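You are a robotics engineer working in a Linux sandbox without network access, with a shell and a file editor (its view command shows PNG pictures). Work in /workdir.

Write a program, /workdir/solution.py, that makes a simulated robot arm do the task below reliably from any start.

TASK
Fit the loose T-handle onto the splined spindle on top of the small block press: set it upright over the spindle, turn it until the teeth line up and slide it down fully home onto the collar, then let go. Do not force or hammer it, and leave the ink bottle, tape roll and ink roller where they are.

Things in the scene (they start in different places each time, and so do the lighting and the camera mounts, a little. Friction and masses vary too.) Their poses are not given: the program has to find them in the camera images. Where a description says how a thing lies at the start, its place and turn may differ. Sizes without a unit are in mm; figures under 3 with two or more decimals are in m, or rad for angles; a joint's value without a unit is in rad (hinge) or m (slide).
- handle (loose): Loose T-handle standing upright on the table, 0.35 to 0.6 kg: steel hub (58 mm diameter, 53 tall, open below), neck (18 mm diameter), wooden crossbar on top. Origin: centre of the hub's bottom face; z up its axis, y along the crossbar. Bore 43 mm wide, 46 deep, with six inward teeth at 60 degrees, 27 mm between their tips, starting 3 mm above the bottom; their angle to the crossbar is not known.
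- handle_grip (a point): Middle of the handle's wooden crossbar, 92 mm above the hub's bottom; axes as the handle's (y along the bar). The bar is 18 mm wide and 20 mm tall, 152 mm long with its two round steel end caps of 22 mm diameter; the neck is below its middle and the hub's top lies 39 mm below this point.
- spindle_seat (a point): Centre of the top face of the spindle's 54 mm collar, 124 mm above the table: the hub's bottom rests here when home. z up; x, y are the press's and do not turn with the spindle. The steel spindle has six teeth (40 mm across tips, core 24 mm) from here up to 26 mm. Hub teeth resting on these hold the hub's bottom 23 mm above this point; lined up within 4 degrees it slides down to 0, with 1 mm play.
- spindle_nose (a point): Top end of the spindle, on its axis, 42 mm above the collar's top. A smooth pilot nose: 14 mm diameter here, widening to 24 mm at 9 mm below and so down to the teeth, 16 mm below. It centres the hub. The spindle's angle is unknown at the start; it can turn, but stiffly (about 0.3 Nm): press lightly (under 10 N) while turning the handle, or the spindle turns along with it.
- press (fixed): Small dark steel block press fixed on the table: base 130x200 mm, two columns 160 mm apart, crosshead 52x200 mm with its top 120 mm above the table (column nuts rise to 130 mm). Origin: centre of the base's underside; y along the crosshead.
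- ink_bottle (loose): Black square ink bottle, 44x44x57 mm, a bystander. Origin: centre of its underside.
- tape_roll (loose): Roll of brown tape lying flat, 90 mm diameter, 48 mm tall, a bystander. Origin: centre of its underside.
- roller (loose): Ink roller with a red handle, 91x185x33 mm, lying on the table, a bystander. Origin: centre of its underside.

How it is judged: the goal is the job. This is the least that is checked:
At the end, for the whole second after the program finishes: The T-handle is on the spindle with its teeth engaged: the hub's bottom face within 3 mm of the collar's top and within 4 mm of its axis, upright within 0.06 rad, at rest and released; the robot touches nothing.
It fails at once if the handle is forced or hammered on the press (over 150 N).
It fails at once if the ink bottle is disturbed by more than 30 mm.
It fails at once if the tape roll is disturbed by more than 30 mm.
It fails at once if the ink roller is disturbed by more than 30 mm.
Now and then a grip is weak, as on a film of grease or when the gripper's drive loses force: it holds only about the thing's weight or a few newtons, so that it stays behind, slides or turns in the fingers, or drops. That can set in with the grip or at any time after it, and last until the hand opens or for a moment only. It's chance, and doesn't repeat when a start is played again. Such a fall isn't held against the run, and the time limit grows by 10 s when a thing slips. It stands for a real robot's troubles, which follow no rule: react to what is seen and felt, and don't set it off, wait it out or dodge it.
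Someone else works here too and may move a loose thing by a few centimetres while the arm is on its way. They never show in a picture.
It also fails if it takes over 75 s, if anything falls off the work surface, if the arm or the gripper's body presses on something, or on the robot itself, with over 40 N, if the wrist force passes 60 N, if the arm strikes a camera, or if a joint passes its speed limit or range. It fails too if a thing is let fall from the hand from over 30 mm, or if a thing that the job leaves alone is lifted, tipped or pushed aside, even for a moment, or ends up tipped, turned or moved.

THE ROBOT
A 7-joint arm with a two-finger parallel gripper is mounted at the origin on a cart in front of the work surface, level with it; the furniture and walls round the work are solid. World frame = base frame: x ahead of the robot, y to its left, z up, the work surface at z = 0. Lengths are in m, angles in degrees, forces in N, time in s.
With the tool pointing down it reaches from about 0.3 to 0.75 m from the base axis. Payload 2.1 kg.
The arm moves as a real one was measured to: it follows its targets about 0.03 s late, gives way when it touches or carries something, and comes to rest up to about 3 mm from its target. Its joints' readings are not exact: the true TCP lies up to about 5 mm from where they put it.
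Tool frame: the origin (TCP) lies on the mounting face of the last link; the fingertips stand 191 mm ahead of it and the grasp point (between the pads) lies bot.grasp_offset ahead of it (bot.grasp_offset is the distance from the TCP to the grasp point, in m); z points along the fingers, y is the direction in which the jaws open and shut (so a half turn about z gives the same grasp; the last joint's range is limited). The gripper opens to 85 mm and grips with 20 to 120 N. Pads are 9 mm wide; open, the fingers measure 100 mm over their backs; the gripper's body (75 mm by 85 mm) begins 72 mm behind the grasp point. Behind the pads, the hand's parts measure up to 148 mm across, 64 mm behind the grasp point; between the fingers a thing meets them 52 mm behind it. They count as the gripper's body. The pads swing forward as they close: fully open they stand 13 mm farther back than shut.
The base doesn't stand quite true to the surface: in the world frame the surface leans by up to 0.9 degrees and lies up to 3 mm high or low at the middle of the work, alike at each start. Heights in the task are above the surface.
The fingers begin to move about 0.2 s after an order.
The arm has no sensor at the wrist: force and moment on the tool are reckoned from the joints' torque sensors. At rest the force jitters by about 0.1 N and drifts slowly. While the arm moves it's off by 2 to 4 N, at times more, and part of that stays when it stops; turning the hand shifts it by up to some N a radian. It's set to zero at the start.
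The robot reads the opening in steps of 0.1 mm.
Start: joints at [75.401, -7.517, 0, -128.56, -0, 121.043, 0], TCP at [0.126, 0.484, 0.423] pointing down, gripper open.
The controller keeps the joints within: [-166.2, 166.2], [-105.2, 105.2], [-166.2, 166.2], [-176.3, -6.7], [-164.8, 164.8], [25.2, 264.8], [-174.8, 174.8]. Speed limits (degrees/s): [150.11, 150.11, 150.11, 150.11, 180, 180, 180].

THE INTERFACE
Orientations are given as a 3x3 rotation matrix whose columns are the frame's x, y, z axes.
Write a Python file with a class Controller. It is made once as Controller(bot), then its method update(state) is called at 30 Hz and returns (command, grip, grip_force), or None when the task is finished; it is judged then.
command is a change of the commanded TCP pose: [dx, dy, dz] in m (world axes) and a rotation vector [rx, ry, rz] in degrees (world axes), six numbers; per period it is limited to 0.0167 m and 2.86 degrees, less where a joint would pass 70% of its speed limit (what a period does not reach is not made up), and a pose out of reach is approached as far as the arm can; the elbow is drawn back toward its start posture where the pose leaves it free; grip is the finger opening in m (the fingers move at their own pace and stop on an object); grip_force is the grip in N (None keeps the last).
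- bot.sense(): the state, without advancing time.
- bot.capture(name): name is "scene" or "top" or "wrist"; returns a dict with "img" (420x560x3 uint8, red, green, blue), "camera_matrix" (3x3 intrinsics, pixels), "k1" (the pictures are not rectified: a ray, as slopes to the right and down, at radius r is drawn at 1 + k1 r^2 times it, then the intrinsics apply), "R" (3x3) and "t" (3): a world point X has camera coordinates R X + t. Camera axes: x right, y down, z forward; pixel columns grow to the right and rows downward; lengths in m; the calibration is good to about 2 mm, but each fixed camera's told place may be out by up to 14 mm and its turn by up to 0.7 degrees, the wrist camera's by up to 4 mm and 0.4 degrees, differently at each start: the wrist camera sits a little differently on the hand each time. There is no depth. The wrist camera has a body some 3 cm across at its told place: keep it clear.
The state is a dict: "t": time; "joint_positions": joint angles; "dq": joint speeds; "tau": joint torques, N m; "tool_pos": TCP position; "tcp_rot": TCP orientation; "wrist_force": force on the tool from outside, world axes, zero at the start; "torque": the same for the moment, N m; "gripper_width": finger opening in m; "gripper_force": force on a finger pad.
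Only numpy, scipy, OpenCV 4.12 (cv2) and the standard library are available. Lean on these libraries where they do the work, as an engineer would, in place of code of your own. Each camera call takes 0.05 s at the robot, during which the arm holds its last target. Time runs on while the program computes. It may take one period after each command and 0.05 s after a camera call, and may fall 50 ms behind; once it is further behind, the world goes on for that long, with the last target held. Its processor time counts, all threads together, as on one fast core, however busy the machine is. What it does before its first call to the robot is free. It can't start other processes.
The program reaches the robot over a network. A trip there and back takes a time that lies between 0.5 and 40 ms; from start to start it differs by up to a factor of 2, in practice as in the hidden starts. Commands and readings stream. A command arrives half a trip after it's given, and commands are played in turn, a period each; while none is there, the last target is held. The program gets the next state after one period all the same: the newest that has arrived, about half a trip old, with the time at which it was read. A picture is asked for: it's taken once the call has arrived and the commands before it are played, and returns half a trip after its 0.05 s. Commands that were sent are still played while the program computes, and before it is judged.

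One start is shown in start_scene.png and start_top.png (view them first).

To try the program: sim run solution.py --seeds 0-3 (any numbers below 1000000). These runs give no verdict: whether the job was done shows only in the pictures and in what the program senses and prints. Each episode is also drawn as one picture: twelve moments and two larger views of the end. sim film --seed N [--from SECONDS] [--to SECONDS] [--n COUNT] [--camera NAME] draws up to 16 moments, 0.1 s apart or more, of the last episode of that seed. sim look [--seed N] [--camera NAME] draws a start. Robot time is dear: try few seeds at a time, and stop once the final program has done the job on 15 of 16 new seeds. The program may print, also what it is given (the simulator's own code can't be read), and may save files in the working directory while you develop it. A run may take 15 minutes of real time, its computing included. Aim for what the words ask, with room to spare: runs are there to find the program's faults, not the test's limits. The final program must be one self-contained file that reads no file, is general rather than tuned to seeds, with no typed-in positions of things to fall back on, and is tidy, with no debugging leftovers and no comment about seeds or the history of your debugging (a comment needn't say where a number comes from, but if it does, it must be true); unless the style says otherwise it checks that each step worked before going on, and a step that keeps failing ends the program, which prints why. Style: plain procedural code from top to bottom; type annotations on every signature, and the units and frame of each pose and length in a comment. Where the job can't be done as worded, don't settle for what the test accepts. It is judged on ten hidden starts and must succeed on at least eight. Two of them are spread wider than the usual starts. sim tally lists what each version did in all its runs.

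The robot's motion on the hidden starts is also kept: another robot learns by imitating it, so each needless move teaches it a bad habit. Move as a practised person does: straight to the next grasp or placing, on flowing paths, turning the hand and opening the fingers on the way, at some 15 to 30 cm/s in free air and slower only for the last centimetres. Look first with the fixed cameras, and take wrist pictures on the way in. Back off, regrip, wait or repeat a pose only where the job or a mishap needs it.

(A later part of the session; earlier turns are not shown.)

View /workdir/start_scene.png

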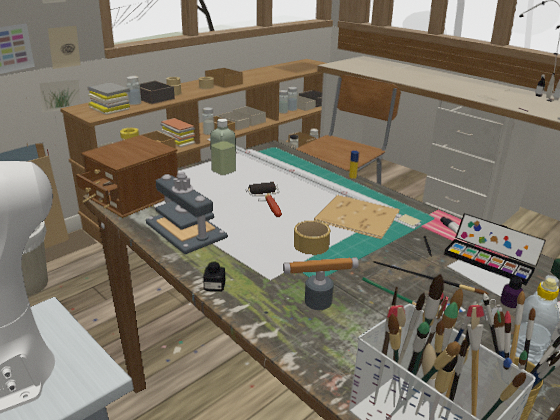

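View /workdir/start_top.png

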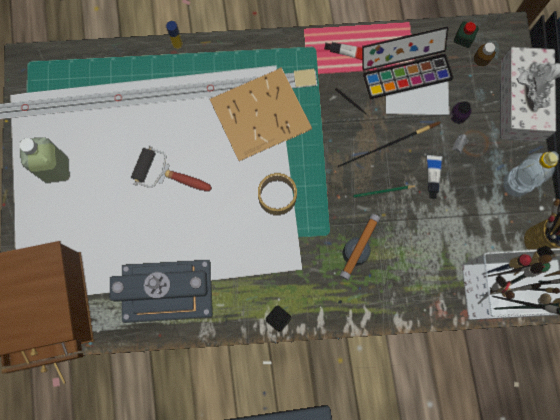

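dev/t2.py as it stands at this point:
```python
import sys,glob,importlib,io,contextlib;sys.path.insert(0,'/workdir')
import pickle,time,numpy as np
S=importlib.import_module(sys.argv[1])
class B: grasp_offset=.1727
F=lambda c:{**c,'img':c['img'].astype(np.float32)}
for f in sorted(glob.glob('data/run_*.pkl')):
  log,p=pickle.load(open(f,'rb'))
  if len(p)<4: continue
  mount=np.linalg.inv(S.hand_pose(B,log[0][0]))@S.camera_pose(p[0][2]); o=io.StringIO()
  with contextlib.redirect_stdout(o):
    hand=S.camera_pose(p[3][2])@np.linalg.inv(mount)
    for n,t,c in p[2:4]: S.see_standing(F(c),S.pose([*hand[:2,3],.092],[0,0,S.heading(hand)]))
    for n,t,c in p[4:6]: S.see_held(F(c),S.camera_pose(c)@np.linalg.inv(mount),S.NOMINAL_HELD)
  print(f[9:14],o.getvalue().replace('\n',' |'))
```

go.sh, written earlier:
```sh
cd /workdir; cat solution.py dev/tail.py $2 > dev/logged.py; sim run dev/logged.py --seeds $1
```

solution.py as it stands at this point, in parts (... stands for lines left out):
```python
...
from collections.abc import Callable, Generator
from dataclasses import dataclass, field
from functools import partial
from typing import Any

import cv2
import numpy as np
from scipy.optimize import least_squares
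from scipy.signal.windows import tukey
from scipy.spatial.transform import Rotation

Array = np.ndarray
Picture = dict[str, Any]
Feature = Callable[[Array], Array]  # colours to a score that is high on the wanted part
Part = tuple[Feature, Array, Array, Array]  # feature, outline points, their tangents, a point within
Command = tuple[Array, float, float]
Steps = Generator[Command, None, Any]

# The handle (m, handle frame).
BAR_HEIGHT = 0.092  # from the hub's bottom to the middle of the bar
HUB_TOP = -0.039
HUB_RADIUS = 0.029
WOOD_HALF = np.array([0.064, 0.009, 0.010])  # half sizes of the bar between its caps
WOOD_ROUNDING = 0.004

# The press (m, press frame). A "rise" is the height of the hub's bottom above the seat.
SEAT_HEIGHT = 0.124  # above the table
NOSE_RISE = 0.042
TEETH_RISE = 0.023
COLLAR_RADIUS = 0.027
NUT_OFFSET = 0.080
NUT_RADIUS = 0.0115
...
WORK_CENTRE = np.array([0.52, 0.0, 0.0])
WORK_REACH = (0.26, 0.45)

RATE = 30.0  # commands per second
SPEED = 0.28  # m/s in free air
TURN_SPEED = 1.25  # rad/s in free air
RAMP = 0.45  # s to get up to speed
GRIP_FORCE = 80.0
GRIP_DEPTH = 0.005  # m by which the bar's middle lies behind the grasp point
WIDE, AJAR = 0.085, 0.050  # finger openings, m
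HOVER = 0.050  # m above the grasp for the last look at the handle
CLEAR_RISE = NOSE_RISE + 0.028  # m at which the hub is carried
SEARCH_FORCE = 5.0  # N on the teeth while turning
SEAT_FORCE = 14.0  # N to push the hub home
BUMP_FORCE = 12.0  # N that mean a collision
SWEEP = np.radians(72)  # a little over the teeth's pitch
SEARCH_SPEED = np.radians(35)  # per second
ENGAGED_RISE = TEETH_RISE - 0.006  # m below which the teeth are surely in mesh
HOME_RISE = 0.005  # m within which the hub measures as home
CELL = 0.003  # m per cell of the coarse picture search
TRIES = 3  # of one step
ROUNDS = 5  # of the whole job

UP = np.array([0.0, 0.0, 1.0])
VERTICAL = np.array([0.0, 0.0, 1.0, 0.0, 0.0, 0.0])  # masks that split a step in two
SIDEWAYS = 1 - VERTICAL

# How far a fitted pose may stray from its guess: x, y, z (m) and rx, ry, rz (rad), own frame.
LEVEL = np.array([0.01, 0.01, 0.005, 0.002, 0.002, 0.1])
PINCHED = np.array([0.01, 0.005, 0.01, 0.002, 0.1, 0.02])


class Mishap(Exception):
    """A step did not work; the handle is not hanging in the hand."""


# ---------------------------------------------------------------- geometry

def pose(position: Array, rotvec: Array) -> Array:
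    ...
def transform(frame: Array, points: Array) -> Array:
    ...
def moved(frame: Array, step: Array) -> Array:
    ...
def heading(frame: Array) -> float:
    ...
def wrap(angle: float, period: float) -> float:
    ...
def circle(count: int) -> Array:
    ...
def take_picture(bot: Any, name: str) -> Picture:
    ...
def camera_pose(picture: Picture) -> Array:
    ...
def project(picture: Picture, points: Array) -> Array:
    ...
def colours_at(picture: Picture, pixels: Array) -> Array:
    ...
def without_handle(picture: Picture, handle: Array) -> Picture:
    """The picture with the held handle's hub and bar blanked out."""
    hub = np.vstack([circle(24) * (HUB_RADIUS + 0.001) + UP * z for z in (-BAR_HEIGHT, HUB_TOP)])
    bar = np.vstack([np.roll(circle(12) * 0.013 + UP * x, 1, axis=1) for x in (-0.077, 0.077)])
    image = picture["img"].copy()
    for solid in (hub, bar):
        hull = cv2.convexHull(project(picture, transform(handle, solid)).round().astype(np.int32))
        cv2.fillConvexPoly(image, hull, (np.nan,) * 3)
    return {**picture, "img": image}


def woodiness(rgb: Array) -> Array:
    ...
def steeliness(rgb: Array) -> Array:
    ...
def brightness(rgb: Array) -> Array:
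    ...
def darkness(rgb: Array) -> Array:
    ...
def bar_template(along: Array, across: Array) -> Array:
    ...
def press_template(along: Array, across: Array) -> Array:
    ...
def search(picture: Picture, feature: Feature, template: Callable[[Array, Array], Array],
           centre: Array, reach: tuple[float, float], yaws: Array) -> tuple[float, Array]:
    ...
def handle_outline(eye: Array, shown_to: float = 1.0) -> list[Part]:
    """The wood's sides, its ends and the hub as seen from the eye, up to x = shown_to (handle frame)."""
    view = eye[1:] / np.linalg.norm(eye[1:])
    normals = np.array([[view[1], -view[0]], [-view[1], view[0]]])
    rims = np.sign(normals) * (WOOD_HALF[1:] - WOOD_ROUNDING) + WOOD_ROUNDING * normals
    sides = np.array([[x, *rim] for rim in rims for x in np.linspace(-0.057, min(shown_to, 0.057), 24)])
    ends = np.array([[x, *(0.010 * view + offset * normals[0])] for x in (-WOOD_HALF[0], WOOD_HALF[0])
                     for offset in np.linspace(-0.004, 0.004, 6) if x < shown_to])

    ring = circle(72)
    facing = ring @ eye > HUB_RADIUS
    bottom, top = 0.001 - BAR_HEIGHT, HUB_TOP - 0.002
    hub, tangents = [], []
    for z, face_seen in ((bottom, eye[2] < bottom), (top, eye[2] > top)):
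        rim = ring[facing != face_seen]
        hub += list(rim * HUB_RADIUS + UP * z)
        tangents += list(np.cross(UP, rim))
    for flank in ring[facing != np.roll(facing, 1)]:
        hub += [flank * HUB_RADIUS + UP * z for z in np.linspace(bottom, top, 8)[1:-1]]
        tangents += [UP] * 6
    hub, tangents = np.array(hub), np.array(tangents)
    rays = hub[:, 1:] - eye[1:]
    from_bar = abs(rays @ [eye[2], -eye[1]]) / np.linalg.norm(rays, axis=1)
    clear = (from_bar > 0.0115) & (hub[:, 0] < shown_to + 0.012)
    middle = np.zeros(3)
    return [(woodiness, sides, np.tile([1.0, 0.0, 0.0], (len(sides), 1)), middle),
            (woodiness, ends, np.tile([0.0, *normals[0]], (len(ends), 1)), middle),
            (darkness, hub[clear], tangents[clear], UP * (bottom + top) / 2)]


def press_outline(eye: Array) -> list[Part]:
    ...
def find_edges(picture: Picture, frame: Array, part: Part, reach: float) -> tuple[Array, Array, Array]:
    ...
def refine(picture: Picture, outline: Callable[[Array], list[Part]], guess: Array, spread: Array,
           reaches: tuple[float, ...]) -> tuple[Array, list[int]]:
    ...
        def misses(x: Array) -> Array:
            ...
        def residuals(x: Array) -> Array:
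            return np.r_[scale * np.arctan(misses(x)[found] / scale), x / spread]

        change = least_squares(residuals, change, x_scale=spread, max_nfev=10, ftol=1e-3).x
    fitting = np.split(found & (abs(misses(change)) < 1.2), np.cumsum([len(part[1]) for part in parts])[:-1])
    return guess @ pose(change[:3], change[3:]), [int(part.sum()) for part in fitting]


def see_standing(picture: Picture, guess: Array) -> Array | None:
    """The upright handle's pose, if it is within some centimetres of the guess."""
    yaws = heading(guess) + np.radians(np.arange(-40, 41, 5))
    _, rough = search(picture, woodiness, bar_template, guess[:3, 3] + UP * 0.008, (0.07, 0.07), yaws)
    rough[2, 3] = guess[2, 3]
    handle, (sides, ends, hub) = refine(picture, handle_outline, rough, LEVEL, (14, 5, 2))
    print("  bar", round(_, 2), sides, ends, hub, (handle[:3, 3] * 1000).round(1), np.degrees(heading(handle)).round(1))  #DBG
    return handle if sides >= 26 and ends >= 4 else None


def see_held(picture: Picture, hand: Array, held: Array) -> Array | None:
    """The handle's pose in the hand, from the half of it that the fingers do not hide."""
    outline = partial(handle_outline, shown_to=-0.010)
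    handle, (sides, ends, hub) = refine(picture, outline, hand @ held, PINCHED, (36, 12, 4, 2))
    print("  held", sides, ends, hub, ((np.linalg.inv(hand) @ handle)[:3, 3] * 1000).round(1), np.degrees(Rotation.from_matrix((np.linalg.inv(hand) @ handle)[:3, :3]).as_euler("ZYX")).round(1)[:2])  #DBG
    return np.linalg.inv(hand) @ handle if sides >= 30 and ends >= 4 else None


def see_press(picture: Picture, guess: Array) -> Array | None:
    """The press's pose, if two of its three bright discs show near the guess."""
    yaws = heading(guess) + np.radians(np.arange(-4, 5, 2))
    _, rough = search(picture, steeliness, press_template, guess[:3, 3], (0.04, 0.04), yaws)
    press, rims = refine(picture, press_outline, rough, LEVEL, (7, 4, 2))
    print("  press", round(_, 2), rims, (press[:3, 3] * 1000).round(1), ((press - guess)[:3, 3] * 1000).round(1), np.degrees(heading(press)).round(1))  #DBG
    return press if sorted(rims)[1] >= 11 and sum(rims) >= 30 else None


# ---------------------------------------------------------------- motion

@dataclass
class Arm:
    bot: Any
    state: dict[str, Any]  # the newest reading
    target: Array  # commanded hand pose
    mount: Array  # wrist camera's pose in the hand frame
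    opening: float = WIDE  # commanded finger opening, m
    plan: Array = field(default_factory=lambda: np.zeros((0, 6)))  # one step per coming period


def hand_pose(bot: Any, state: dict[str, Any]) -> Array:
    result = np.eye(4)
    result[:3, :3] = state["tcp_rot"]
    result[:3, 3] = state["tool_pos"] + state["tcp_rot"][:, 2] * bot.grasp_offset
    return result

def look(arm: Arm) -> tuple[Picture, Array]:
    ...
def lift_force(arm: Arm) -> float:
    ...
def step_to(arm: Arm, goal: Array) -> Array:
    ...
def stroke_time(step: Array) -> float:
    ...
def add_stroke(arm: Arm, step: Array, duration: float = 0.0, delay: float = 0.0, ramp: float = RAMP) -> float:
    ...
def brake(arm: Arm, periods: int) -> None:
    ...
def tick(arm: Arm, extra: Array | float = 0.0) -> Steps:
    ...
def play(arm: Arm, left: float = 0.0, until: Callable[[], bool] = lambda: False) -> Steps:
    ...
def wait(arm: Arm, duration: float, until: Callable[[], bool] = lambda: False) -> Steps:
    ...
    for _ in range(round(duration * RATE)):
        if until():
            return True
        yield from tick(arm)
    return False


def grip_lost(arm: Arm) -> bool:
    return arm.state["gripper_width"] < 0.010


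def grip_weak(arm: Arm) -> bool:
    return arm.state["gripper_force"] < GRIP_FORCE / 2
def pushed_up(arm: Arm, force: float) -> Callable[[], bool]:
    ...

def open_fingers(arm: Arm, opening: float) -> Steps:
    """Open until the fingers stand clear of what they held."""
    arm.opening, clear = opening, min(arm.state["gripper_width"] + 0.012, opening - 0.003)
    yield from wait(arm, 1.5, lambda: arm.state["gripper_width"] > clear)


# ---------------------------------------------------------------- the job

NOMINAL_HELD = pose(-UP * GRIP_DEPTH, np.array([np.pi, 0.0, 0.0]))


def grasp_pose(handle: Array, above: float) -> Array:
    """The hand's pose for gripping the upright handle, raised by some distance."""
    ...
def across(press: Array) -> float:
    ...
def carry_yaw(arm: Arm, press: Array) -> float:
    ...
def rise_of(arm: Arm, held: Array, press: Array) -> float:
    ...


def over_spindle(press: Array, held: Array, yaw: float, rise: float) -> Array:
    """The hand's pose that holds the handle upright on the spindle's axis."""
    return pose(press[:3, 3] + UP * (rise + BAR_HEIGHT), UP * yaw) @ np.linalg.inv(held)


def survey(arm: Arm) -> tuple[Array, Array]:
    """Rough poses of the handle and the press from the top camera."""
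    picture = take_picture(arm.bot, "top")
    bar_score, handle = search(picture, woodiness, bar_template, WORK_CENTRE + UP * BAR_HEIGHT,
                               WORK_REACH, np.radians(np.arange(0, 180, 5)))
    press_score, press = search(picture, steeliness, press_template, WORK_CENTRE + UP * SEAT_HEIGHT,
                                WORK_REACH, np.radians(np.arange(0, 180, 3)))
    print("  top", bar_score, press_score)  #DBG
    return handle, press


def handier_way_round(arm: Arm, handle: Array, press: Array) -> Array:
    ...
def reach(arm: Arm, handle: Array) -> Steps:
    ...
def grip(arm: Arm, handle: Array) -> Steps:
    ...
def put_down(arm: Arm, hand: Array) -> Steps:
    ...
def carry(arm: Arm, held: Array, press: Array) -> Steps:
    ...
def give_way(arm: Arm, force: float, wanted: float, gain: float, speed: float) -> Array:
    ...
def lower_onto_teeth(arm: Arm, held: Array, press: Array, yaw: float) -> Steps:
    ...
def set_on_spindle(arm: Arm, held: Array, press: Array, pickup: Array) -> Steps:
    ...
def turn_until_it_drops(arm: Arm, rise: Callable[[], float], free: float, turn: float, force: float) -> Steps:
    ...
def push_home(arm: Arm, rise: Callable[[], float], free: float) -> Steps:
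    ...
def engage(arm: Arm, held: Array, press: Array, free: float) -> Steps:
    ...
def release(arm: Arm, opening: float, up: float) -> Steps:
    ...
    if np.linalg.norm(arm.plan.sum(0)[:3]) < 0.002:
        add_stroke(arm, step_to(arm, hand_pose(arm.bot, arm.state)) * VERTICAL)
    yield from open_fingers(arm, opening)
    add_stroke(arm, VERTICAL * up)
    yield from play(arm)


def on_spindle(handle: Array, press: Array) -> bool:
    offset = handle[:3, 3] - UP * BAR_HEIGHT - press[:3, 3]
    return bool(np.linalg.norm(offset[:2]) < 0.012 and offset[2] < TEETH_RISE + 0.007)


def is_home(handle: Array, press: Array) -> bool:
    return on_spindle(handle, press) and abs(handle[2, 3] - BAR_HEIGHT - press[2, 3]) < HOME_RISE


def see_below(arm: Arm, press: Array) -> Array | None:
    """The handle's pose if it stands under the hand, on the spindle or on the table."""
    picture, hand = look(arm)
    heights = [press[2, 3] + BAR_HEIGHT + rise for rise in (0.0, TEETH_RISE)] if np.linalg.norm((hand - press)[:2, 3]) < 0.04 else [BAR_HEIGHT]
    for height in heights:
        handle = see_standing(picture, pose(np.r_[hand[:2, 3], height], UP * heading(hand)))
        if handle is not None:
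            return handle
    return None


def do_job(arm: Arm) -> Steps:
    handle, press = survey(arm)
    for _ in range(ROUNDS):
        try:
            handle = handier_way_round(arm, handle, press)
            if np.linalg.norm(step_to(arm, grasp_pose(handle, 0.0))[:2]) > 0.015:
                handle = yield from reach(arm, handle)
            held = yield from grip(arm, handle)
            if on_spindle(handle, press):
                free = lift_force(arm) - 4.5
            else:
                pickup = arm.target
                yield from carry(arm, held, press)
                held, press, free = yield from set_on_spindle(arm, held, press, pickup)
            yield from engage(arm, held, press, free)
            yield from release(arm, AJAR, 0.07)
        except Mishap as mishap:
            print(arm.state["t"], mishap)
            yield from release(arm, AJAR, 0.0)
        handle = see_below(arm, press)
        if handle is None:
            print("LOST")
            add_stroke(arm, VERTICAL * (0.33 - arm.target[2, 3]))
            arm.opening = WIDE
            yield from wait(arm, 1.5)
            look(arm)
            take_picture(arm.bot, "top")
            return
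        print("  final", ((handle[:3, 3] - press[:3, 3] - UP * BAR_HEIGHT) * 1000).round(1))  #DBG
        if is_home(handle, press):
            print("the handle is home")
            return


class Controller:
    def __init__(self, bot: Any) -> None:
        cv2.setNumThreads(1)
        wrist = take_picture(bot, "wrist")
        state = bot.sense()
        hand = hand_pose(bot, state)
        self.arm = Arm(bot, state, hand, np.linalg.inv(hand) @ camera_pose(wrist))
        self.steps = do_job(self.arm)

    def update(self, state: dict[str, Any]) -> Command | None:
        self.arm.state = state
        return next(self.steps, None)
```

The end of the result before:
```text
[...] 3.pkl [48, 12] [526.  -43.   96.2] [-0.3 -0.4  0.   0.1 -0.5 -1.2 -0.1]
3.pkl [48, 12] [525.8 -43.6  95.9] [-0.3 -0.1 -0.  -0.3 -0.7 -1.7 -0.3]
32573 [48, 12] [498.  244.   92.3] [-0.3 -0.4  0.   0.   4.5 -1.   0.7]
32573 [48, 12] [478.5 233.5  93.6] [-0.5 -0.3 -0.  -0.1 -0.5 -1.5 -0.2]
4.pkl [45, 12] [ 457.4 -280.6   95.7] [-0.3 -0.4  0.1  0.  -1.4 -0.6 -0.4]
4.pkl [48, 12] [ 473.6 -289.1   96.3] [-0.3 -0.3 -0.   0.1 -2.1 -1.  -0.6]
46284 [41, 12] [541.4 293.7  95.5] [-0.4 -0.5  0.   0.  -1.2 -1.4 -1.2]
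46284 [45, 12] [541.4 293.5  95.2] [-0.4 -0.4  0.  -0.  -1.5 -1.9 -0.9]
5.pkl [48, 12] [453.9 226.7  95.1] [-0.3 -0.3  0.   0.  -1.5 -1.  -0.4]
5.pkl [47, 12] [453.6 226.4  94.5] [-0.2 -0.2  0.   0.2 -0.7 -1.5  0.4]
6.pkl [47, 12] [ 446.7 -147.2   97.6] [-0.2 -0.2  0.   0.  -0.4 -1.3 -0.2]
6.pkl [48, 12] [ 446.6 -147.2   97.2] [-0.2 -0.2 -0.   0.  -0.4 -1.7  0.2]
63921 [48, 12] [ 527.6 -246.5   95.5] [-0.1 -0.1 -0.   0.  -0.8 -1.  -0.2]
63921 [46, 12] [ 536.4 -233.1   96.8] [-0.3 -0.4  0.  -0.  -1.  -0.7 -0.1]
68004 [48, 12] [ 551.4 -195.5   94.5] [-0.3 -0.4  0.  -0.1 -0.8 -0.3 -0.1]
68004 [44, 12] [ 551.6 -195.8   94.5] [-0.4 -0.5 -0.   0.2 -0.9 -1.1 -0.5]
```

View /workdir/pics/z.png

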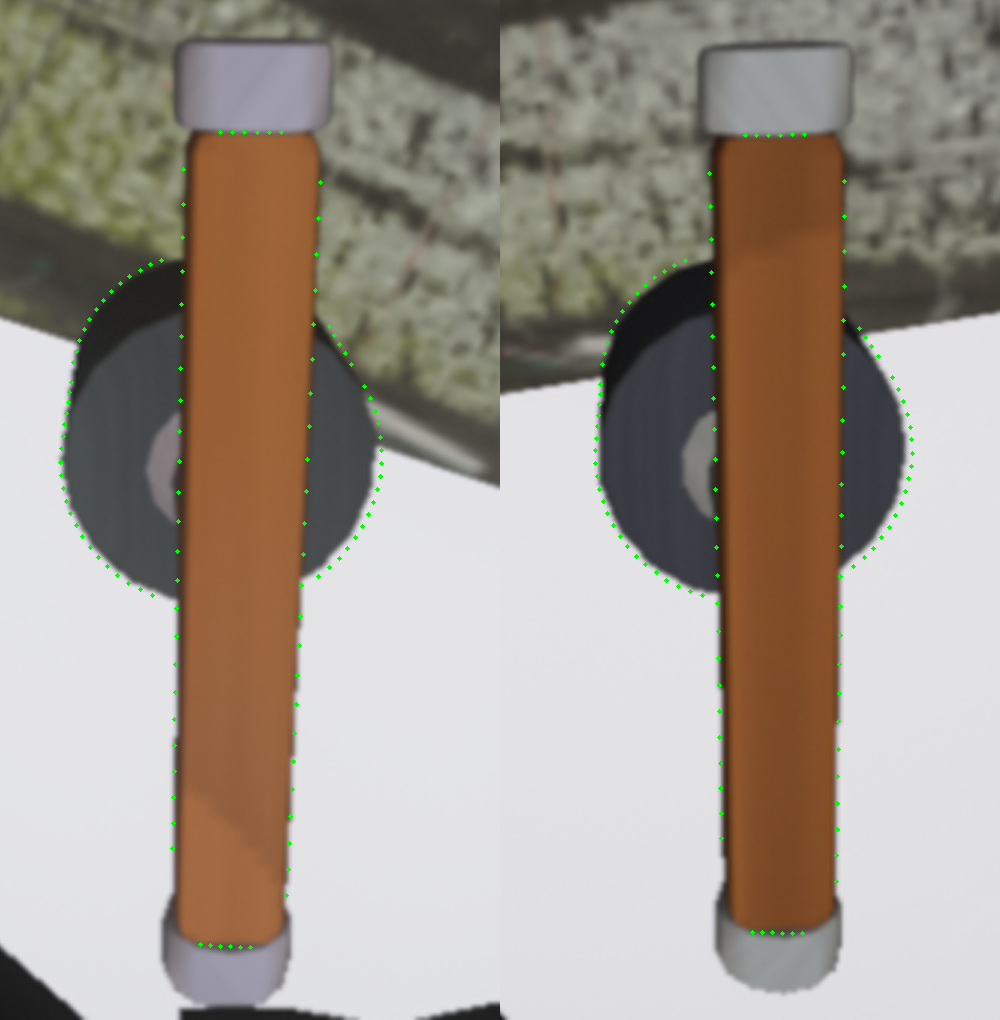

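```bash
cd /workdir; mv solution_b.py solution.py; python3 - <<'E'
s=open('solution.py').read()
s=s.replace("HUB_RADIUS = 0.029","HUB_RADIUS = 0.0286  # as its outline shows in pictures")
s=s.replace("[0.064, 0.009, 0.010])  # half sizes of the bar between its caps","[0.064, 0.00885, 0.010])  # half sizes of the bar between its caps, likewise")
s=s.replace("HUB_TOP - 0.002","HUB_TOP - 0.0045").replace("np.linspace(-0.004, 0.004, 6)","np.linspace(-0.004, 0.004, 20)").replace("ends >= 4","ends >= 14").replace("HUB_RADIUS + 0.001","HUB_RADIUS + 0.0015")
open('solution.py','w').write(s)
E
python3 dev/t2.py solution
```

```text
0.pkl   bar 0.97 48 40 45 [530.6 -46.8  97. ] -66.2 |  bar 0.97 47 40 39 [531.1 -46.7  96.6] -66.2 |  held 47 20 28 [-0.8 -1.6 -8. ] [0.  0.7] |  held 47 20 27 [-0.8 -1.6 -8. ] [0.  0.7] |
1.pkl   bar 0.97 48 40 45 [530.6 -46.8  97. ] -66.1 |  bar 0.97 47 40 37 [531.1 -46.7  96.6] -66.2 |  held 47 20 27 [-0.9 -1.6 -8.5] [-0.   0.7] |  held 47 20 27 [-1.  -1.6 -8.5] [-0.   0.7] |
12199   bar 0.96 48 40 51 [490.  128.9  97.3] 51.1 |  bar 0.97 46 40 49 [489.9 128.8  96.4] 51.2 |  held 48 20 30 [-1.9 -1.8 -7.8] [ 0.  -0.1] |  held 0 0 7 [  8.  -15.   17.5] [-0.   0.7] |
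2.pkl   bar 0.96 48 40 54 [526.  -43.   96.4] 113.8 |  bar 0.97 48 39 47 [525.7 -43.6  95.7] 113.8 |  held 48 20 29 [-1.1 -1.9 -8.3] [-0.1  0.1] |  held 48 20 33 [-3.5 -1.5 81.2] [-1.1 -0.2] |
22064   bar 0.95 48 40 56 [533.3 231.3  90.4] 19.0 |  bar 0.97 48 40 54 [533.2 231.2  90.4] 19.0 |  held 48 20 27 [ -1.8  -0.6 -11.2] [0.1 0.2] |  held 0 5 1 [ 2.2 -1.6 -6.4] [0.2 3.7] |
3.pkl   bar 0.96 48 40 52 [526.  -43.   96.4] 113.8 |  bar 0.97 48 39 47 [525.7 -43.6  95.8] 113.8 |  held 48 20 29 [-1.5 -1.9 -9. ] [-0.1  0.1] |  held 48 20 23 [-1.7 -1.8 -4.4] [-0.   1.2] |
32573   bar 0.91 48 40 35 [498.  243.9  92.5] 114.3 |  bar 0.84 48 36 40 [478.5 233.5  93.7] 114.4 |  held 48 20 22 [-0.8 -2.5 -7.7] [-0.  -0.2] |  held 47 20 24 [-0.7 -2.5 -6.8] [-0.1 -0.2] |
4.pkl   bar 0.97 48 40 47 [ 457.5 -280.7   95.5] -65.6 |  bar 0.92 48 40 32 [ 473.6 -289.2   96.3] -65.4 |  held 48 20 23 [-0.7 -1.4 -8.9] [-0.1  0.8] |  held 48 20 30 [-0.6 -1.3 -8.9] [-0.1  0.8] |
46284   bar 0.95 43 40 59 [541.6 293.7  95. ] -7.7 |  bar 0.94 48 40 55 [541.5 293.5  94.8] -7.7 |  held 47 20 33 [-0.2 -4.7 42.8] [-1.8  0.7] |  held 1 1 9 [-33.6 -16.7   3.5] [1.1 4.7] |
5.pkl   bar 0.85 48 40 51 [454.  226.6  95. ] 9.8 |  bar 0.83 46 40 45 [453.6 226.4  94.6] 9.8 |  held 48 20 23 [-1.7  2.1 -8.3] [0.  0.3] |  held 48 20 27 [-1.7  2.  -8.2] [-0.   0.3] |
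6.pkl   bar 0.91 47 40 46 [ 446.8 -147.3   97.8] 46.7 |  bar 0.9 48 40 44 [ 446.7 -147.3   97.3] 46.6 |  held 47 20 23 [-2.2 -0.7 -8.8] [ 0.  -0.1] |  held 48 20 23 [-2.2 -0.7 -8.5] [0.  0.1] |
63921   bar 0.98 48 40 26 [ 527.5 -246.5   95.6] 75.4 |  bar 0.93 48 40 29 [ 536.3 -233.1   96.9] 75.4 |  held 48 20 22 [-1.1  0.4 -7.3] [-0.   0.1] |  held 48 20 1 [-2.2  3.5 14.6] [-0.8 11.5] |
68004   bar 0.97 48 40 27 [ 551.4 -195.5   94.5] 15.3 |  bar 0.97 48 40 24 [ 551.6 -195.7   94.5] 15.3 |  held 47 20 21 [-1.  -1.7 -7.3] [0.2 0.3] |  held 0 0 1 [-3.2 11.5 -8.9] [-0.  -0.9] |
```

```bash
cd /workdir; python3 - <<'E'
s=open('solution.py').read()

# ---- vision
a=s.index('def see_standing');b=s.index('def see_press')
s=s[:a]+'''def see_standing(picture: Picture, guess: Array) -> Array | None:
    """The upright handle's pose, if it is within some centimetres of the guess."""
    yaws = heading(guess) + np.radians(np.arange(-40, 41, 5))
    _, rough = search(picture, woodiness, bar_template, guess[:3, 3] + UP * 0.008, (0.07, 0.07), yaws)
    rough[2, 3] = guess[2, 3]
    handle, (sides, ends, hub) = refine(picture, handle_outline, rough, LEVEL, (14, 5, 2))
    print("  bar", round(_, 2), sides, ends, hub, (handle[:3, 3] * 1000).round(1), np.degrees(heading(handle)).round(1))  #DBG
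    return handle if sides >= 22 and ends >= 14 and abs(handle[2, 3] - guess[2, 3]) < 0.014 else None


def see_fallen(picture: Picture, spot: Array) -> Array | None:
    """The handle's pose near a world point: standing on the table or the press, or lying on its side."""
    ways = [(BAR_HEIGHT, [0.0], LEVEL), (HUB_RADIUS, [-np.pi / 2, np.pi / 2], LYING),
            (SEAT_HEIGHT + TEETH_RISE + BAR_HEIGHT, [0.0], PERCHED)]
    best, most = None, 0
    for height, rolls, spread in ways:
        _, rough = search(picture, woodiness, bar_template, np.r_[spot[:2], height], (0.2, 0.2),
                          np.radians(np.arange(0, 180, 5)))
        for roll in rolls:
            guess = rough @ pose(np.zeros(3), np.array([roll, 0.0, 0.0]))
            handle, (sides, ends, hub) = refine(picture, handle_outline, guess, spread, (14, 8, 4, 2))
            print("  fallen", height, round(roll), round(_, 2), sides, ends, hub, (handle[:3, 3] * 1000).round(1), handle[:3, 2].round(2), handle[2, 0].round(2))  #DBG
            if sides >= 30 and ends >= 24 and abs(handle[2, 3] - height) < 0.03 and hub > max(most, 8):
                best, most = handle, hub
    return best


def see_held(picture: Picture, hand: Array, held: Array) -> Array | None:
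    """The handle's pose in the hand, from the half of it that the fingers do not hide."""
    outline = partial(handle_outline, shown_to=-0.010)
    for sunk, swung in ((0.0, 0.0), (0.015, 0.0), (0.008, 0.3), (0.008, -0.3)):
        guess = hand @ held @ pose(-UP * sunk, np.array([0.0, swung, 0.0]))
        handle, (sides, ends, hub) = refine(picture, outline, guess, PINCHED, (36, 12, 4, 2))
        print("  held", sides, ends, hub, ((np.linalg.inv(hand) @ handle)[:3, 3] * 1000).round(1), np.degrees(Rotation.from_matrix((np.linalg.inv(hand) @ handle)[:3, :3]).as_euler("ZYX")).round(1)[:2])  #DBG
        if sides >= 30 and ends >= 14 and hub >= 5:
            return np.linalg.inv(hand) @ handle
    return None


'''+s[b:]
s=s.replace('''PINCHED = np.array([0.01, 0.005, 0.01, 0.002, 0.1, 0.02])
''','''PINCHED = np.array([0.01, 0.005, 0.01, 0.002, 0.1, 0.02])
LYING = np.array([0.01, 0.003, 0.01, 0.05, 0.1, 0.2])
PERCHED = np.array([0.01, 0.01, 0.02, 0.1, 0.1, 0.1])
''')

# ---- motion helpers
a=s.index('def grip_lost');b=s.index('# ---------------------------------------------------------------- the job')
s=s[:a]+'''def travel(arm: Arm, goal: Array) -> Steps:
    """Move through free air to a hand pose, rising first or sinking last, and check the arrival."""
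    for _ in range(2):
        step = step_to(arm, goal)
        if step[2] > 0:
            add_stroke(arm, step * SIDEWAYS, delay=add_stroke(arm, step * VERTICAL) - RAMP)
        else:
            add_stroke(arm, step * VERTICAL, delay=add_stroke(arm, step * SIDEWAYS) - RAMP)
        yield from play(arm)
        if (yield from wait(arm, 0.3, partial(on_target, arm))):
            return
        arm.target = hand_pose(arm.bot, arm.state)  # the controller dropped what it could not reach
    raise Mishap("a pose is out of the arm's reach")


def on_target(arm: Arm) -> bool:
    miss = step_to(arm, hand_pose(arm.bot, arm.state))
    return bool(np.linalg.norm(miss[:3]) < 0.007 and np.linalg.norm(miss[3:]) < 0.04)


def play_guarded(arm: Arm, left: float, limit: float) -> Steps:
    """Follow the plan, but yield at once if the upward force passes the limit; True if it did."""
    bumped = yield from play(arm, left, lambda: lift_force(arm) > limit)
    if bumped:
        brake(arm, 0)
        back = step_to(arm, hand_pose(arm.bot, arm.state)) * VERTICAL
        arm.plan = np.tile(back / 2, (2, 1))
        yield from play(arm)
    return bumped


def feel_toward(arm: Arm, goal: Array) -> Steps:
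    """Move slowly to a hand pose; True if something stopped the hand."""
    step = step_to(arm, goal)
    add_stroke(arm, step, np.linalg.norm(step[:3]) / FEEL_SPEED + 0.2, ramp=0.2)
    return (yield from play_guarded(arm, 0.0, lift_force(arm) + BUMP_FORCE))


def grip_lost(arm: Arm) -> bool:
    return arm.state["gripper_width"] < 0.010


def grip_weak(arm: Arm) -> bool:
    return arm.state["gripper_force"] < GRIP_FORCE / 2


def open_fingers(arm: Arm, opening: float, enough: float) -> Steps:
    """Order an opening and wait until the fingers are far enough apart."""
    arm.opening = opening
    yield from wait(arm, 1.5, lambda: arm.state["gripper_width"] > enough)


'''+s[b:]

a=s.index('def survey');b=s.index('class Controller')
s=s[:a]+'''def on_spindle(handle: Array, press: Array) -> bool:
    offset = transform(handle, -UP * BAR_HEIGHT) - press[:3, 3]
    return bool(np.linalg.norm(offset[:2]) < 0.012 and offset[2] < TEETH_RISE + 0.007)


def is_home(handle: Array, press: Array) -> bool:
    return on_spindle(handle, press) and abs(handle[2, 3] - BAR_HEIGHT - press[2, 3]) < HOME_RISE


def handle_from_top(picture: Picture) -> Array | None:
    """The crossbar's rough pose in the top camera's picture."""
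    score, handle = search(picture, woodiness, bar_template, WORK_CENTRE + UP * BAR_HEIGHT,
                           WORK_REACH, np.radians(np.arange(0, 180, 5)))
    print("  top bar", round(score, 2), handle[:2, 3].round(3))  #DBG
    return handle if score > 0.6 else None


def press_from_top(picture: Picture) -> Array | None:
    """The press's rough pose in the top camera's picture."""
    score, press = search(picture, steeliness, press_template, WORK_CENTRE + UP * SEAT_HEIGHT,
                          WORK_REACH, np.radians(np.arange(0, 180, 3)))
    print("  top press", round(score, 2), press[:2, 3].round(3))  #DBG
    return press if score > 0.25 else None


def handier_way_round(arm: Arm, handle: Array, press: Array) -> Array:
    """The handle's pose or its half turn, whichever needs less turning within the wrist's range."""
    yaws = [bearing(handle) + wrap(heading(handle) + flip - bearing(handle), 2 * np.pi) for flip in (0, np.pi)]
    yaw = min((yaw for yaw in yaws if abs(yaw - bearing(handle)) < np.radians(130)),
              key=lambda yaw: abs(yaw - heading(arm.target)) + abs(yaw - across(press)))
    return pose(handle[:3, 3], UP * yaw)


def reach(arm: Arm, handle: Array) -> Steps:
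    """Sweep down to just above the upright handle, looking on the way in; returns its pose."""
    step = step_to(arm, grasp_pose(handle, HOVER))
    if step[2] > 0:
        add_stroke(arm, step * SIDEWAYS, delay=add_stroke(arm, step * VERTICAL) - 0.2)
    else:
        add_stroke(arm, step * VERTICAL, 1.0, add_stroke(arm, step * SIDEWAYS) - 0.65)
    yield from play(arm, 0.6)
    seen = see_standing(look(arm)[0], handle)
    if seen is not None:
        handle = seen
        add_stroke(arm, step_to(arm, grasp_pose(handle, HOVER)), 0.6)
    yield from play(arm, 0.15)
    seen = see_standing(look(arm)[0], handle)
    if seen is None:
        raise Mishap("the handle is not where it was seen")
    return seen


def grip(arm: Arm, handle: Array) -> Steps:
    """Come down on the bar, the fingers closing so as to meet it on arrival; returns held."""
    step = step_to(arm, grasp_pose(handle, 0.0))
    add_stroke(arm, step * VERTICAL, max(0.65, -step[2] / 0.09), add_stroke(arm, step * SIDEWAYS) - 0.35)
    limit = lift_force(arm) + BUMP_FORCE
    bumped = yield from play_guarded(arm, (arm.opening - 0.020) / FINGER_SPEED, limit)
    if not bumped:
        arm.opening = 0.0
        bumped = yield from play_guarded(arm, 0.0, limit)
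    if bumped:
        raise Mishap("the fingers met something on the way down")
    yield from wait(arm, 1.0, lambda: arm.state["gripper_width"] < 0.019)
    yield from wait(arm, 0.07)
    held = see_held(*look(arm), NOMINAL_HELD)
    if held is None or abs(held[0, 3]) > 0.009 or not 0.010 < arm.state["gripper_width"] < 0.022:
        raise Mishap("the bar is not gripped at its middle")
    if grip_weak(arm):
        raise Mishap("the grip is weak")
    return held


def put_back(arm: Arm, pickup: Array) -> Steps:
    """Set the handle down from the hand pose in which it was picked up."""
    brake(arm, 4)
    step = step_to(arm, pickup)
    if np.linalg.norm(step[:2]) > 0.04:
        yield from travel(arm, moved(pickup, VERTICAL * 0.07))
    else:
        add_stroke(arm, step * SIDEWAYS)
    yield from feel_toward(arm, pickup)


def carry(arm: Arm, held: Array, press: Array) -> Steps:
    """Lift the handle and swing it over the spindle."""
    pickup = arm.target
    step = step_to(arm, over_spindle(press, held, carry_yaw(arm, press), CLEAR_RISE))
    add_stroke(arm, step * VERTICAL, 1.2)
    add_stroke(arm, step * SIDEWAYS, delay=0.5)
    while len(arm.plan) > 0.2 * RATE:
        if grip_lost(arm):
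            raise Mishap("the handle slipped out of the fingers")
        if grip_weak(arm) and arm.target[2, 3] < pickup[2, 3] + 0.07:
            yield from put_back(arm, pickup)
            raise Mishap("the grip went weak on lifting")
        yield from tick(arm)


def give_way(arm: Arm, force: float, wanted: float, gain: float, speed: float) -> Array:
    """A step that brings the downward push toward the wanted force and eases sideways strain.

    The gain is in m/s per N, up to the given speed in m/s.
    """
    strain = (hand_pose(arm.bot, arm.state) - arm.target)[:2, 3]
    ease = 3.0 * (strain - np.clip(strain, -0.001, 0.001))
    return np.r_[ease, np.clip(gain * (force - wanted), -speed, speed), 0, 0, 0] / RATE


def lower_onto_teeth(arm: Arm, held: Array, press: Array, yaw: float) -> Steps:
    """Lower the hub over the nose until it rests lightly; returns the force of hanging free."""
    step = step_to(arm, over_spindle(press, held, yaw, TEETH_RISE + 0.004))
    add_stroke(arm, step * VERTICAL, 0.9, add_stroke(arm, step * SIDEWAYS) - 0.35)
    forces = [lift_force(arm)]
    while len(arm.plan) > 0.2 * RATE:
        if lift_force(arm) > np.median(forces) + BUMP_FORCE:
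            brake(arm, 0)
        forces.append(lift_force(arm))
        yield from tick(arm)
    free = float(np.median(forces))
    while rise_of(arm, held, press) > ENGAGED_RISE and not grip_lost(arm):
        push = lift_force(arm) - free
        if push > SEARCH_FORCE - 1 and not len(arm.plan):
            break
        yield from tick(arm, give_way(arm, push, SEARCH_FORCE + 2, 0.003, 0.016))
    print("  touch", arm.state["t"], round(rise_of(arm, held, press) * 1000, 1), round(free, 1))  #DBG
    return free


def set_on_spindle(arm: Arm, held: Array, press: Array, pickup: Array) -> Steps:
    """Sight the spindle and set the hub on it; returns held, the press and the force of hanging free."""
    yaw = carry_yaw(arm, press)
    for attempt in range(TRIES):
        picture, hand = look(arm)
        held = see_held(picture, hand, held)
        if held is None:
            break
        seen = see_press(without_handle(picture, hand @ held), press)
        if seen is None:
            print("the spindle is not in sight")
            yaw = across(press)
            goal = over_spindle(press, held, yaw, CLEAR_RISE + 0.03)
            goal[:3, 3] += 0.025 * attempt * press[:3, 0]
        else:
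            press = seen
            free = yield from lower_onto_teeth(arm, held, press, yaw)
            if grip_lost(arm):
                break
            if rise_of(arm, held, press) < TEETH_RISE + 0.007:
                return held, press, free
            print("the hub stopped too high")
            seen = see_held(*look(arm), held)
            held = held if seen is None else seen
            if rise_of(arm, held, press) < TEETH_RISE + 0.005:  # it had only sunk in the fingers
                return held, press, free
            goal = over_spindle(press, held, yaw, CLEAR_RISE)
        yield from travel(arm, goal)
    if (yield from wait(arm, 0.3, partial(grip_lost, arm))):
        raise Mishap("the handle slipped out of the fingers")
    yield from travel(arm, moved(arm.target, VERTICAL * 0.03))
    yield from put_back(arm, pickup)
    raise Mishap("the hub could not be set on the spindle")


def turn_until_it_drops(arm: Arm, rise: Callable[[], float], free: float, turn: float, force: float) -> Steps:
    """Turn by up to the given angle under a light push; True once the hub sinks between the teeth."""
    add_stroke(arm, np.r_[0, 0, 0, UP * turn], abs(turn) / SEARCH_SPEED + 0.2, ramp=0.2)
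    rises = []
    while len(arm.plan) and not grip_lost(arm) and not grip_weak(arm):
        rises.append(rise())
        if len(rises) > 4 and rises[-1] < np.median(rises[-12:]) - 0.0007:
            brake(arm, 1)
            print("  drop", arm.state["t"], len(rises), round(rises[-1] * 1000, 1))  #DBG
            return True
        yield from tick(arm, give_way(arm, lift_force(arm) - free, force, 0.002, 0.016))
    return False


def push_home(arm: Arm, rise: Callable[[], float], free: float) -> Steps:
    """Push down with a bounded force until the hub stops."""
    rises = []
    while len(rises) < 3 * RATE and rise() > -0.008:
        rises.append(rise())
        push = lift_force(arm) - free
        if len(rises) > 4 and rises[-5] - rises[-1] < 0.0003 and push > 0.7 * SEAT_FORCE:
            break
        yield from tick(arm, give_way(arm, push, SEAT_FORCE, 0.004, 0.045))
    print("  seat", arm.state["t"], round(rise() * 1000, 1), round(lift_force(arm) - free, 1))  #DBG


def engage(arm: Arm, held: Array, press: Array, free: float) -> Steps:
    """Line the teeth up and slide the hub home, turning back with a lighter push if it does not go."""
    for attempt in range(TRIES):
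        rise = partial(rise_of, arm, held, press)
        way = -1.0 if wrap(heading(arm.target) - across(press), 2 * np.pi) > 0 else 1.0
        lined_up = attempt == 0 and rise() <= ENGAGED_RISE
        if lined_up or (yield from turn_until_it_drops(arm, rise, free, way * SWEEP, SEARCH_FORCE - attempt)):
            yield from push_home(arm, rise, free)
        if rise() < HOME_RISE:
            return
        if grip_lost(arm) or grip_weak(arm):
            raise Mishap("the grip went weak on the spindle")
        held = see_held(*look(arm), held)  # the handle may have sunk home through the fingers
        if held is None:
            break
        if rise_of(arm, held, press) < HOME_RISE:
            return
    raise Mishap("the hub did not slide home")


def let_go(arm: Arm) -> Steps:
    """Take the push off, open the fingers and rise clear of the bar."""
    add_stroke(arm, step_to(arm, hand_pose(arm.bot, arm.state)) * VERTICAL)
    yield from open_fingers(arm, AJAR, 0.026)
    add_stroke(arm, VERTICAL * 0.07)
    yield from play(arm)


def see_below(arm: Arm, press: Array) -> Array | None:
    """The handle's pose if it stands right under the hand, on the spindle or on the table."""
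    picture, hand = look(arm)
    over_press = np.linalg.norm((hand - press)[:2, 3]) < 0.04
    for base in (press[2, 3], press[2, 3] + TEETH_RISE) if over_press else (0.0,):
        handle = see_standing(picture, pose(np.r_[hand[:2, 3], base + BAR_HEIGHT], UP * heading(hand)))
        if handle is not None:
            return handle
    return None


def find_again(arm: Arm) -> Steps:
    """Look down on the table for a handle that got away; returns its pose."""
    spot = arm.target
    side = -np.sign(spot[1, 3])
    for attempt in range(TRIES + 1):
        rough = handle_from_top(take_picture(arm.bot, "top"))
        if rough is not None:
            spot = rough
        elif attempt:  # the arm may be hiding it from the top camera
            spot = moved(spot, np.array([0, 0.15 * side, 0, 0, 0, 0]))
        yaw = bearing(spot) + np.clip(wrap(heading(arm.target) - bearing(spot), 2 * np.pi), -1.5, 1.5)
        yield from travel(arm, grasp_pose(pose(np.r_[spot[:2, 3], LOOKOUT], UP * yaw), 0.0))
        handle = see_fallen(look(arm)[0], spot[:3, 3])
        if handle is not None:
            return handle
    raise Mishap("the handle is nowhere to be seen")


def hub_grasp(handle: Array, lean: float) -> Array:
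    """The hand's pose for gripping the lying handle's hub, leaning toward the bar by an angle."""
    axis = np.arctan2(handle[1, 2], handle[0, 2])
    yaw = bearing(handle) + wrap(axis - bearing(handle), np.pi)
    upright = pose(transform(handle, -UP * HUB_GRIP), UP * yaw) @ np.diag([1.0, -1.0, -1.0, 1.0])
    return moved(upright, lean * np.array([0, 0, 0, -np.sin(axis), np.cos(axis), 0]))


def backed_off(hand: Array) -> Array:
    """The hand's pose drawn back along its fingers."""
    return hand @ pose(-UP * 0.09, np.zeros(3))


def grip_hub(arm: Arm, hand: Array) -> Steps:
    yield from open_fingers(arm, WIDE, 0.0)
    yield from travel(arm, backed_off(hand))
    if (yield from feel_toward(arm, hand)):
        raise Mishap("the fingers met something beside the hub")
    arm.opening = 0.0
    yield from wait(arm, 1.0, lambda: not grip_weak(arm))
    yield from wait(arm, 0.15)
    if not 0.048 < arm.state["gripper_width"] < 0.064:
        raise Mishap("the hub is not gripped")


def set_hub_down(arm: Arm, height: float) -> Steps:
    """Lower until the hub, gripped at a height above its lowest point, lands; then withdraw."""
    yield from feel_toward(arm, moved(arm.target, VERTICAL * (height - 0.008 - arm.target[2, 3])))
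    yield from open_fingers(arm, WIDE, WIDE - 0.005)
    add_stroke(arm, step_to(arm, backed_off(arm.target)), 1.0)
    yield from play(arm)


def room_to_lean(handle: Array, press: Array) -> bool:
    """Whether a hand leaning over the lying handle's bar stays in the work area and clear of the press."""
    path = handle[:2, 3] + np.outer(np.linspace(-0.07, 0.2, 10), handle[:2, 2])
    crosshead = transform(press, np.outer(np.linspace(-0.08, 0.08, 5), [1, 0, 0]))[:, :2]
    return bool(cdist(path, crosshead).min() > 0.11 and abs(path[:, 1]).max() < 0.32)


def lay_in_the_open(arm: Arm, handle: Array, place: Array) -> Steps:
    """Move the lying handle to where a pose stands, with its axis in line with the robot."""
    hand = hub_grasp(handle, 0.0)
    yield from grip_hub(arm, hand)
    yield from travel(arm, moved(hand, VERTICAL * 0.19))
    turn = wrap(bearing(place) - heading(hand), np.pi)
    yield from travel(arm, moved(hand, np.r_[(place - hand)[:2, 3], 0.05, UP * turn]))
    yield from set_hub_down(arm, HUB_RADIUS)


def stand_up(arm: Arm, handle: Array) -> Steps:
    """Grip the lying handle's hub at 45 degrees; half a turn of the wrist then stands it upright."""
    yield from grip_hub(arm, hub_grasp(handle, np.pi / 4))
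    spin = -np.copysign(np.pi, arm.state["joint_positions"][6]) * arm.target[:3, 2]
    add_stroke(arm, np.r_[0, 0, 0, spin], delay=add_stroke(arm, VERTICAL * 0.08) - RAMP)
    yield from play(arm)
    yield from set_hub_down(arm, BAR_HEIGHT - HUB_GRIP)


def do_job(arm: Arm) -> Steps:
    picture = take_picture(arm.bot, "top")
    handle, press = handle_from_top(picture), press_from_top(picture)
    if handle is None or press is None:
        print("stopping: the top camera does not show both the handle and the press")
        return
    first_place = handle
    for _ in range(ROUNDS):
        try:
            if handle is None:
                handle = yield from find_again(arm)
            if handle[2, 2] < 0.7:
                if room_to_lean(handle, press):
                    yield from stand_up(arm, handle)
                else:
                    yield from lay_in_the_open(arm, handle, first_place)
                handle = None
                continue
            if not is_home(handle, press):
                handle = handier_way_round(arm, handle, press)
                step = step_to(arm, grasp_pose(handle, 0.0))
                if np.linalg.norm(step[:2]) > 0.012 or np.linalg.norm(step[3:]) > 0.2 or step[2] < -0.1:
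                    handle = yield from reach(arm, handle)
                free = lift_force(arm) - SEARCH_FORCE  # on the spindle, the handle's weight is the push
                held = yield from grip(arm, handle)
                if not on_spindle(handle, press):
                    pickup = arm.target
                    yield from carry(arm, held, press)
                    held, press, free = yield from set_on_spindle(arm, held, press, pickup)
                yield from engage(arm, held, press, free)
                yield from let_go(arm)
        except Mishap as mishap:
            print(f"{arm.state['t']:.1f} s: {mishap}")
            brake(arm, 6)
            yield from open_fingers(arm, WIDE, AJAR)
        handle = see_below(arm, press)
        if handle is not None and is_home(handle, press):
            print("  final", ((handle[:3, 3] - press[:3, 3] - UP * BAR_HEIGHT) * 1000).round(1))  #DBG
            if arm.target[2, 3] < handle[2, 3] + 0.04:
                add_stroke(arm, VERTICAL * 0.07)
                yield from play(arm)
            print("the handle is home")
            return
    print(f"stopping: the handle is not home after {ROUNDS} rounds")


'''+s[b:]
s=s.replace('''def wrap(''','''def bearing(frame: Array) -> float:
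    """World yaw of the line from the robot's base to the frame's origin."""
    return float(np.arctan2(frame[1, 3], frame[0, 3]))


def wrap(''')
s=s.replace("from scipy.spatial.transform","from scipy.spatial.distance import cdist\nfrom scipy.spatial.transform")
s=s.replace("GRIP_FORCE = 80.0","FEEL_SPEED = 0.07  # m/s where the hand may bump into something\nFINGER_SPEED = 0.15  # m/s of opening\nGRIP_FORCE = 80.0")
s=s.replace("CLEAR_RISE = NOSE","LOOKOUT = 0.31  # m, the hand's height when looking for a fallen handle\nHUB_GRIP = 0.066  # m below the bar's middle at which a lying handle is gripped\nCLEAR_RISE = NOSE")
s=s.replace("ROUNDS = 5","ROUNDS = 7")
open('solution.py','w').write(s)
E
sh dev/go.sh 4-11 | grep -v drawn
```

```text
seed 4: ran (10.39 s, 0.06 s of it while the program computed)
  peaks (forces smoothed over 0.04 s; joint_speed as a share of its limit): {'wrist_N': 8.3, 'joint_speed': 0.24}
  printed:
    log 74479
      top bar 0.92 [0.529 0.231]
      top press 0.6 [ 0.52  -0.252]
      bar 0.97 48 40 56 [533.3 231.3  90.7] 19.0
      bar 0.99 48 40 54 [533.2 231.2  90.3] 19.0
      held 48 20 27 [-1.1 -0.5 -6. ] [0.3 0.1]
      held 48 20 24 [-1.  -0.6 -5.8] [0.1 0.2]
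      press 0.36 [10, 24, 12] [ 534.9 -256.   126.3] [14.9 -4.   2.3] 91.0
      touch 7.5167 16.6 -3.3
      seat 8.05 0.1 10.6
      bar 0.96 44 40 18 [ 533.6 -255.9  218.1] 19.8
      final [-1.3  0.1 -0.1]
    the handle is home
seed 5: ran (12.07 s)
  peaks (forces smoothed over 0.04 s; joint_speed as a share of its limit): {'wrist_N': 7.3, 'joint_speed': 0.34}
  printed:
    log 98753
      top bar 0.93 [ 0.553 -0.201]
      top press 0.64 [0.481 0.084]
      bar 0.98 48 40 27 [ 551.4 -195.5   94.5] 15.3
      bar 0.98 47 40 25 [ 551.6 -195.7   94.5] 15.3
      held 47 20 23 [-0.6 -1.7 -5.1] [0.3 0.2]
      held 47 20 24 [-0.5 -1.8 -4.6] [0.3 0.2]
      press 0.48 [0, 24, 24] [476.9  89.6 124.8] [-4.1  5.6  0.8] 83.6
      touch 7.8583 22.2 -3.2
      drop 9.025 36 20.8
      seat 9.6917 -0.8 11.0
      bar 0.99 47 40 35 [477.1  91.3 216.9] -21.5
      final [0.2 1.7 0. ]
    the handle is home
seed 6: ran (11.04 s, 0.05 s of it while the program computed)
  peaks (forces smoothed over 0.04 s; joint_speed as a share of its limit): {'wrist_N': 8.39, 'joint_speed': 0.25}
  printed:
    log 62348
      top bar 0.83 [0.49  0.123]
      top press 0.61 [ 0.532 -0.255]
      bar 0.96 48 40 51 [490.  128.9  97.4] 51.1
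      bar 0.97 47 40 51 [489.9 128.7  96.7] 51.1
      held 48 20 30 [-1.2 -1.8 -5.8] [ 0. -0.]
      held 48 20 19 [-1.1 -1.9 -5.2] [-0.1 -0.1]
      press 0.44 [6, 24, 23] [ 535.1 -245.4  132. ] [3.1 9.6 8. ] 101.8
      touch 6.9667 23.1 -3.7
      drop 8.0333 33 21.8
      seat 8.7 0.1 11.9
      bar 0.91 39 40 16 [ 535.1 -244.9  224.2] 1.2
      final [0.  0.4 0.2]
    the handle is home
seed 7: ran (11.82 s)
  peaks (forces smoothed over 0.04 s; joint_speed as a share of its limit): {'wrist_N': 9.05, 'joint_speed': 0.23}
  printed:
    log 12110
      top bar 0.93 [0.541 0.288]
      top press 0.57 [ 0.538 -0.174]
      bar 0.96 43 40 59 [541.6 293.7  94.9] -7.7
      bar 0.99 46 40 55 [541.6 293.5  94.8] -7.7
      held 48 20 31 [-0.8  0.5 -4.6] [0.2 0.6]
      held 48 20 24 [-0.7  0.4 -4.4] [0.1 0.7]
      press 0.44 [6, 24, 24] [ 539.1 -169.1  129.8] [1.1 4.9 5.8] 79.9
      touch 7.25 22.1 -2.6
      drop 8.85 49 20.9
      seat 9.4833 -0.7 10.9
      bar 0.95 39 40 21 [ 537.4 -168.5  222.5] -59.9
      final [-1.7  0.6  0.7]
    the handle is home
seed 8: ran (11.87 s)
  peaks (forces smoothed over 0.04 s; joint_speed as a share of its limit): {'wrist_N': 7.56, 'joint_speed': 0.44}; upsets: ['handle was moved 16 mm at 3.4 s']
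  printed:
    log 18185
      top bar 0.95 [ 0.526 -0.264]
      top press 0.69 [0.538 0.111]
      bar 0.98 48 40 26 [ 527.5 -246.5   95.7] 75.4
      bar 0.92 48 40 29 [ 536.3 -233.1   97. ] 75.4
      held 48 20 23 [-0.7  0.4 -5.6] [-0.   0.1]
      held 47 20 23 [-0.8  0.4 -5.2] [-0.   0.2]
      press 0.48 [1, 24, 24] [537.4 122.4 127.8] [-0.6 11.4  3.8] 86.2
      touch 7.9583 22.5 -3.3
      drop 8.8583 28 21.3
      seat 9.525 -0.7 10.0
      bar 0.93 48 40 34 [536.3 122.1 219.8] -8.5
      final [-1.1 -0.3  0.1]
    the handle is home
seed 9: ran (12.03 s, 0.05 s of it while the program computed)
  peaks (forces smoothed over 0.04 s; joint_speed as a share of its limit): {'wrist_N': 9.66, 'joint_speed': 0.32}; upsets: ['handle was moved 22 mm at 2.1 s']
  printed:
    log 83533
      top bar 0.94 [0.517 0.249]
      top press 0.65 [ 0.553 -0.102]
      bar 0.92 48 40 34 [498.  243.9  92.5] 114.3
      bar 0.83 48 39 39 [478.5 233.5  93.9] 114.4
      held 47 20 22 [-0.2 -2.5 -5.2] [-0.  -0.2]
    4.1 s: the grip went weak on lifting
      bar 0.71 44 20 36 [477.5 233.3  94.3] 114.4
      held 48 20 22 [-0.6 -2.4 -5.7] [ 0.1 -0.3]
      held 48 20 24 [-0.5 -2.5 -4.7] [ 0.  -0.3]
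      press 0.44 [7, 24, 24] [ 540.2 -102.1  129.2] [-12.8  -0.1   5.2] 98.9
      touch 8.9167 21.3 -4.6
      drop 9.05 5 19.9
      seat 9.6833 -1.0 10.6
      bar 0.92 44 40 36 [ 539.8 -101.5  220.6] 29.6
      final [-0.4  0.6 -0.7]
    the handle is home
seed 10: ran (10.62 s)
  peaks (forces smoothed over 0.04 s; joint_speed as a share of its limit): {'wrist_N': 9.06, 'joint_speed': 0.3}
  printed:
    log 87809
      top bar 0.88 [0.538 0.189]
      top press 0.46 [ 0.481 -0.156]
      bar 0.86 45 40 52 [537.4 191.1  91.9] 108.4
      bar 0.89 48 40 47 [537.3 190.9  91.4] 108.2
      held 48 20 29 [-0.5  1.7 -6.2] [0.3 0. ]
      held 48 20 26 [-0.6  1.9 -6.4] [ 0.2 -0.1]
      press 0.28 [10, 24, 13] [ 487.4 -159.7  126.4] [ 6.4 -3.7  2.4] 82.1
      touch 6.85 23.6 -3.0
      drop 7.65 25 22.1
      seat 8.2833 0.5 11.1
      bar 0.9 48 40 18 [ 485.4 -159.6  218.4] -11.0
      final [-2.   0.1 -0. ]
    the handle is home
seed 11: ran (12.2 s, 0.07 s of it while the program computed)
  peaks (forces smoothed over 0.04 s; joint_speed as a share of its limit): {'wrist_N': 9.5, 'joint_speed': 0.34}
  printed:
    log 97019
      top bar 0.97 [ 0.535 -0.231]
      top press 0.6 [0.493 0.066]
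      bar 0.88 36 40 18 [ 555.3 -225.3   93.4] -15.4
      bar 0.89 48 40 31 [ 554.4 -224.8   95.1] -15.5
      held 48 20 23 [-1.1 -2.  -6.2] [-0.4  0.4]
      held 48 20 25 [-1.1 -2.  -5.8] [-0.4  0.6]
      press 0.3 [1, 20, 21] [513.7  72.6 124.8] [20.7  6.6  0.8] 71.6
      touch 7.8917 24.1 -2.4
      drop 9.1917 40 23.2
      seat 9.8583 1.2 12.3
      bar 0.97 48 40 40 [512.5  68.8 217.9] -58.0
      final [-1.2 -3.8  1.1]
    the handle is home
8 run
```

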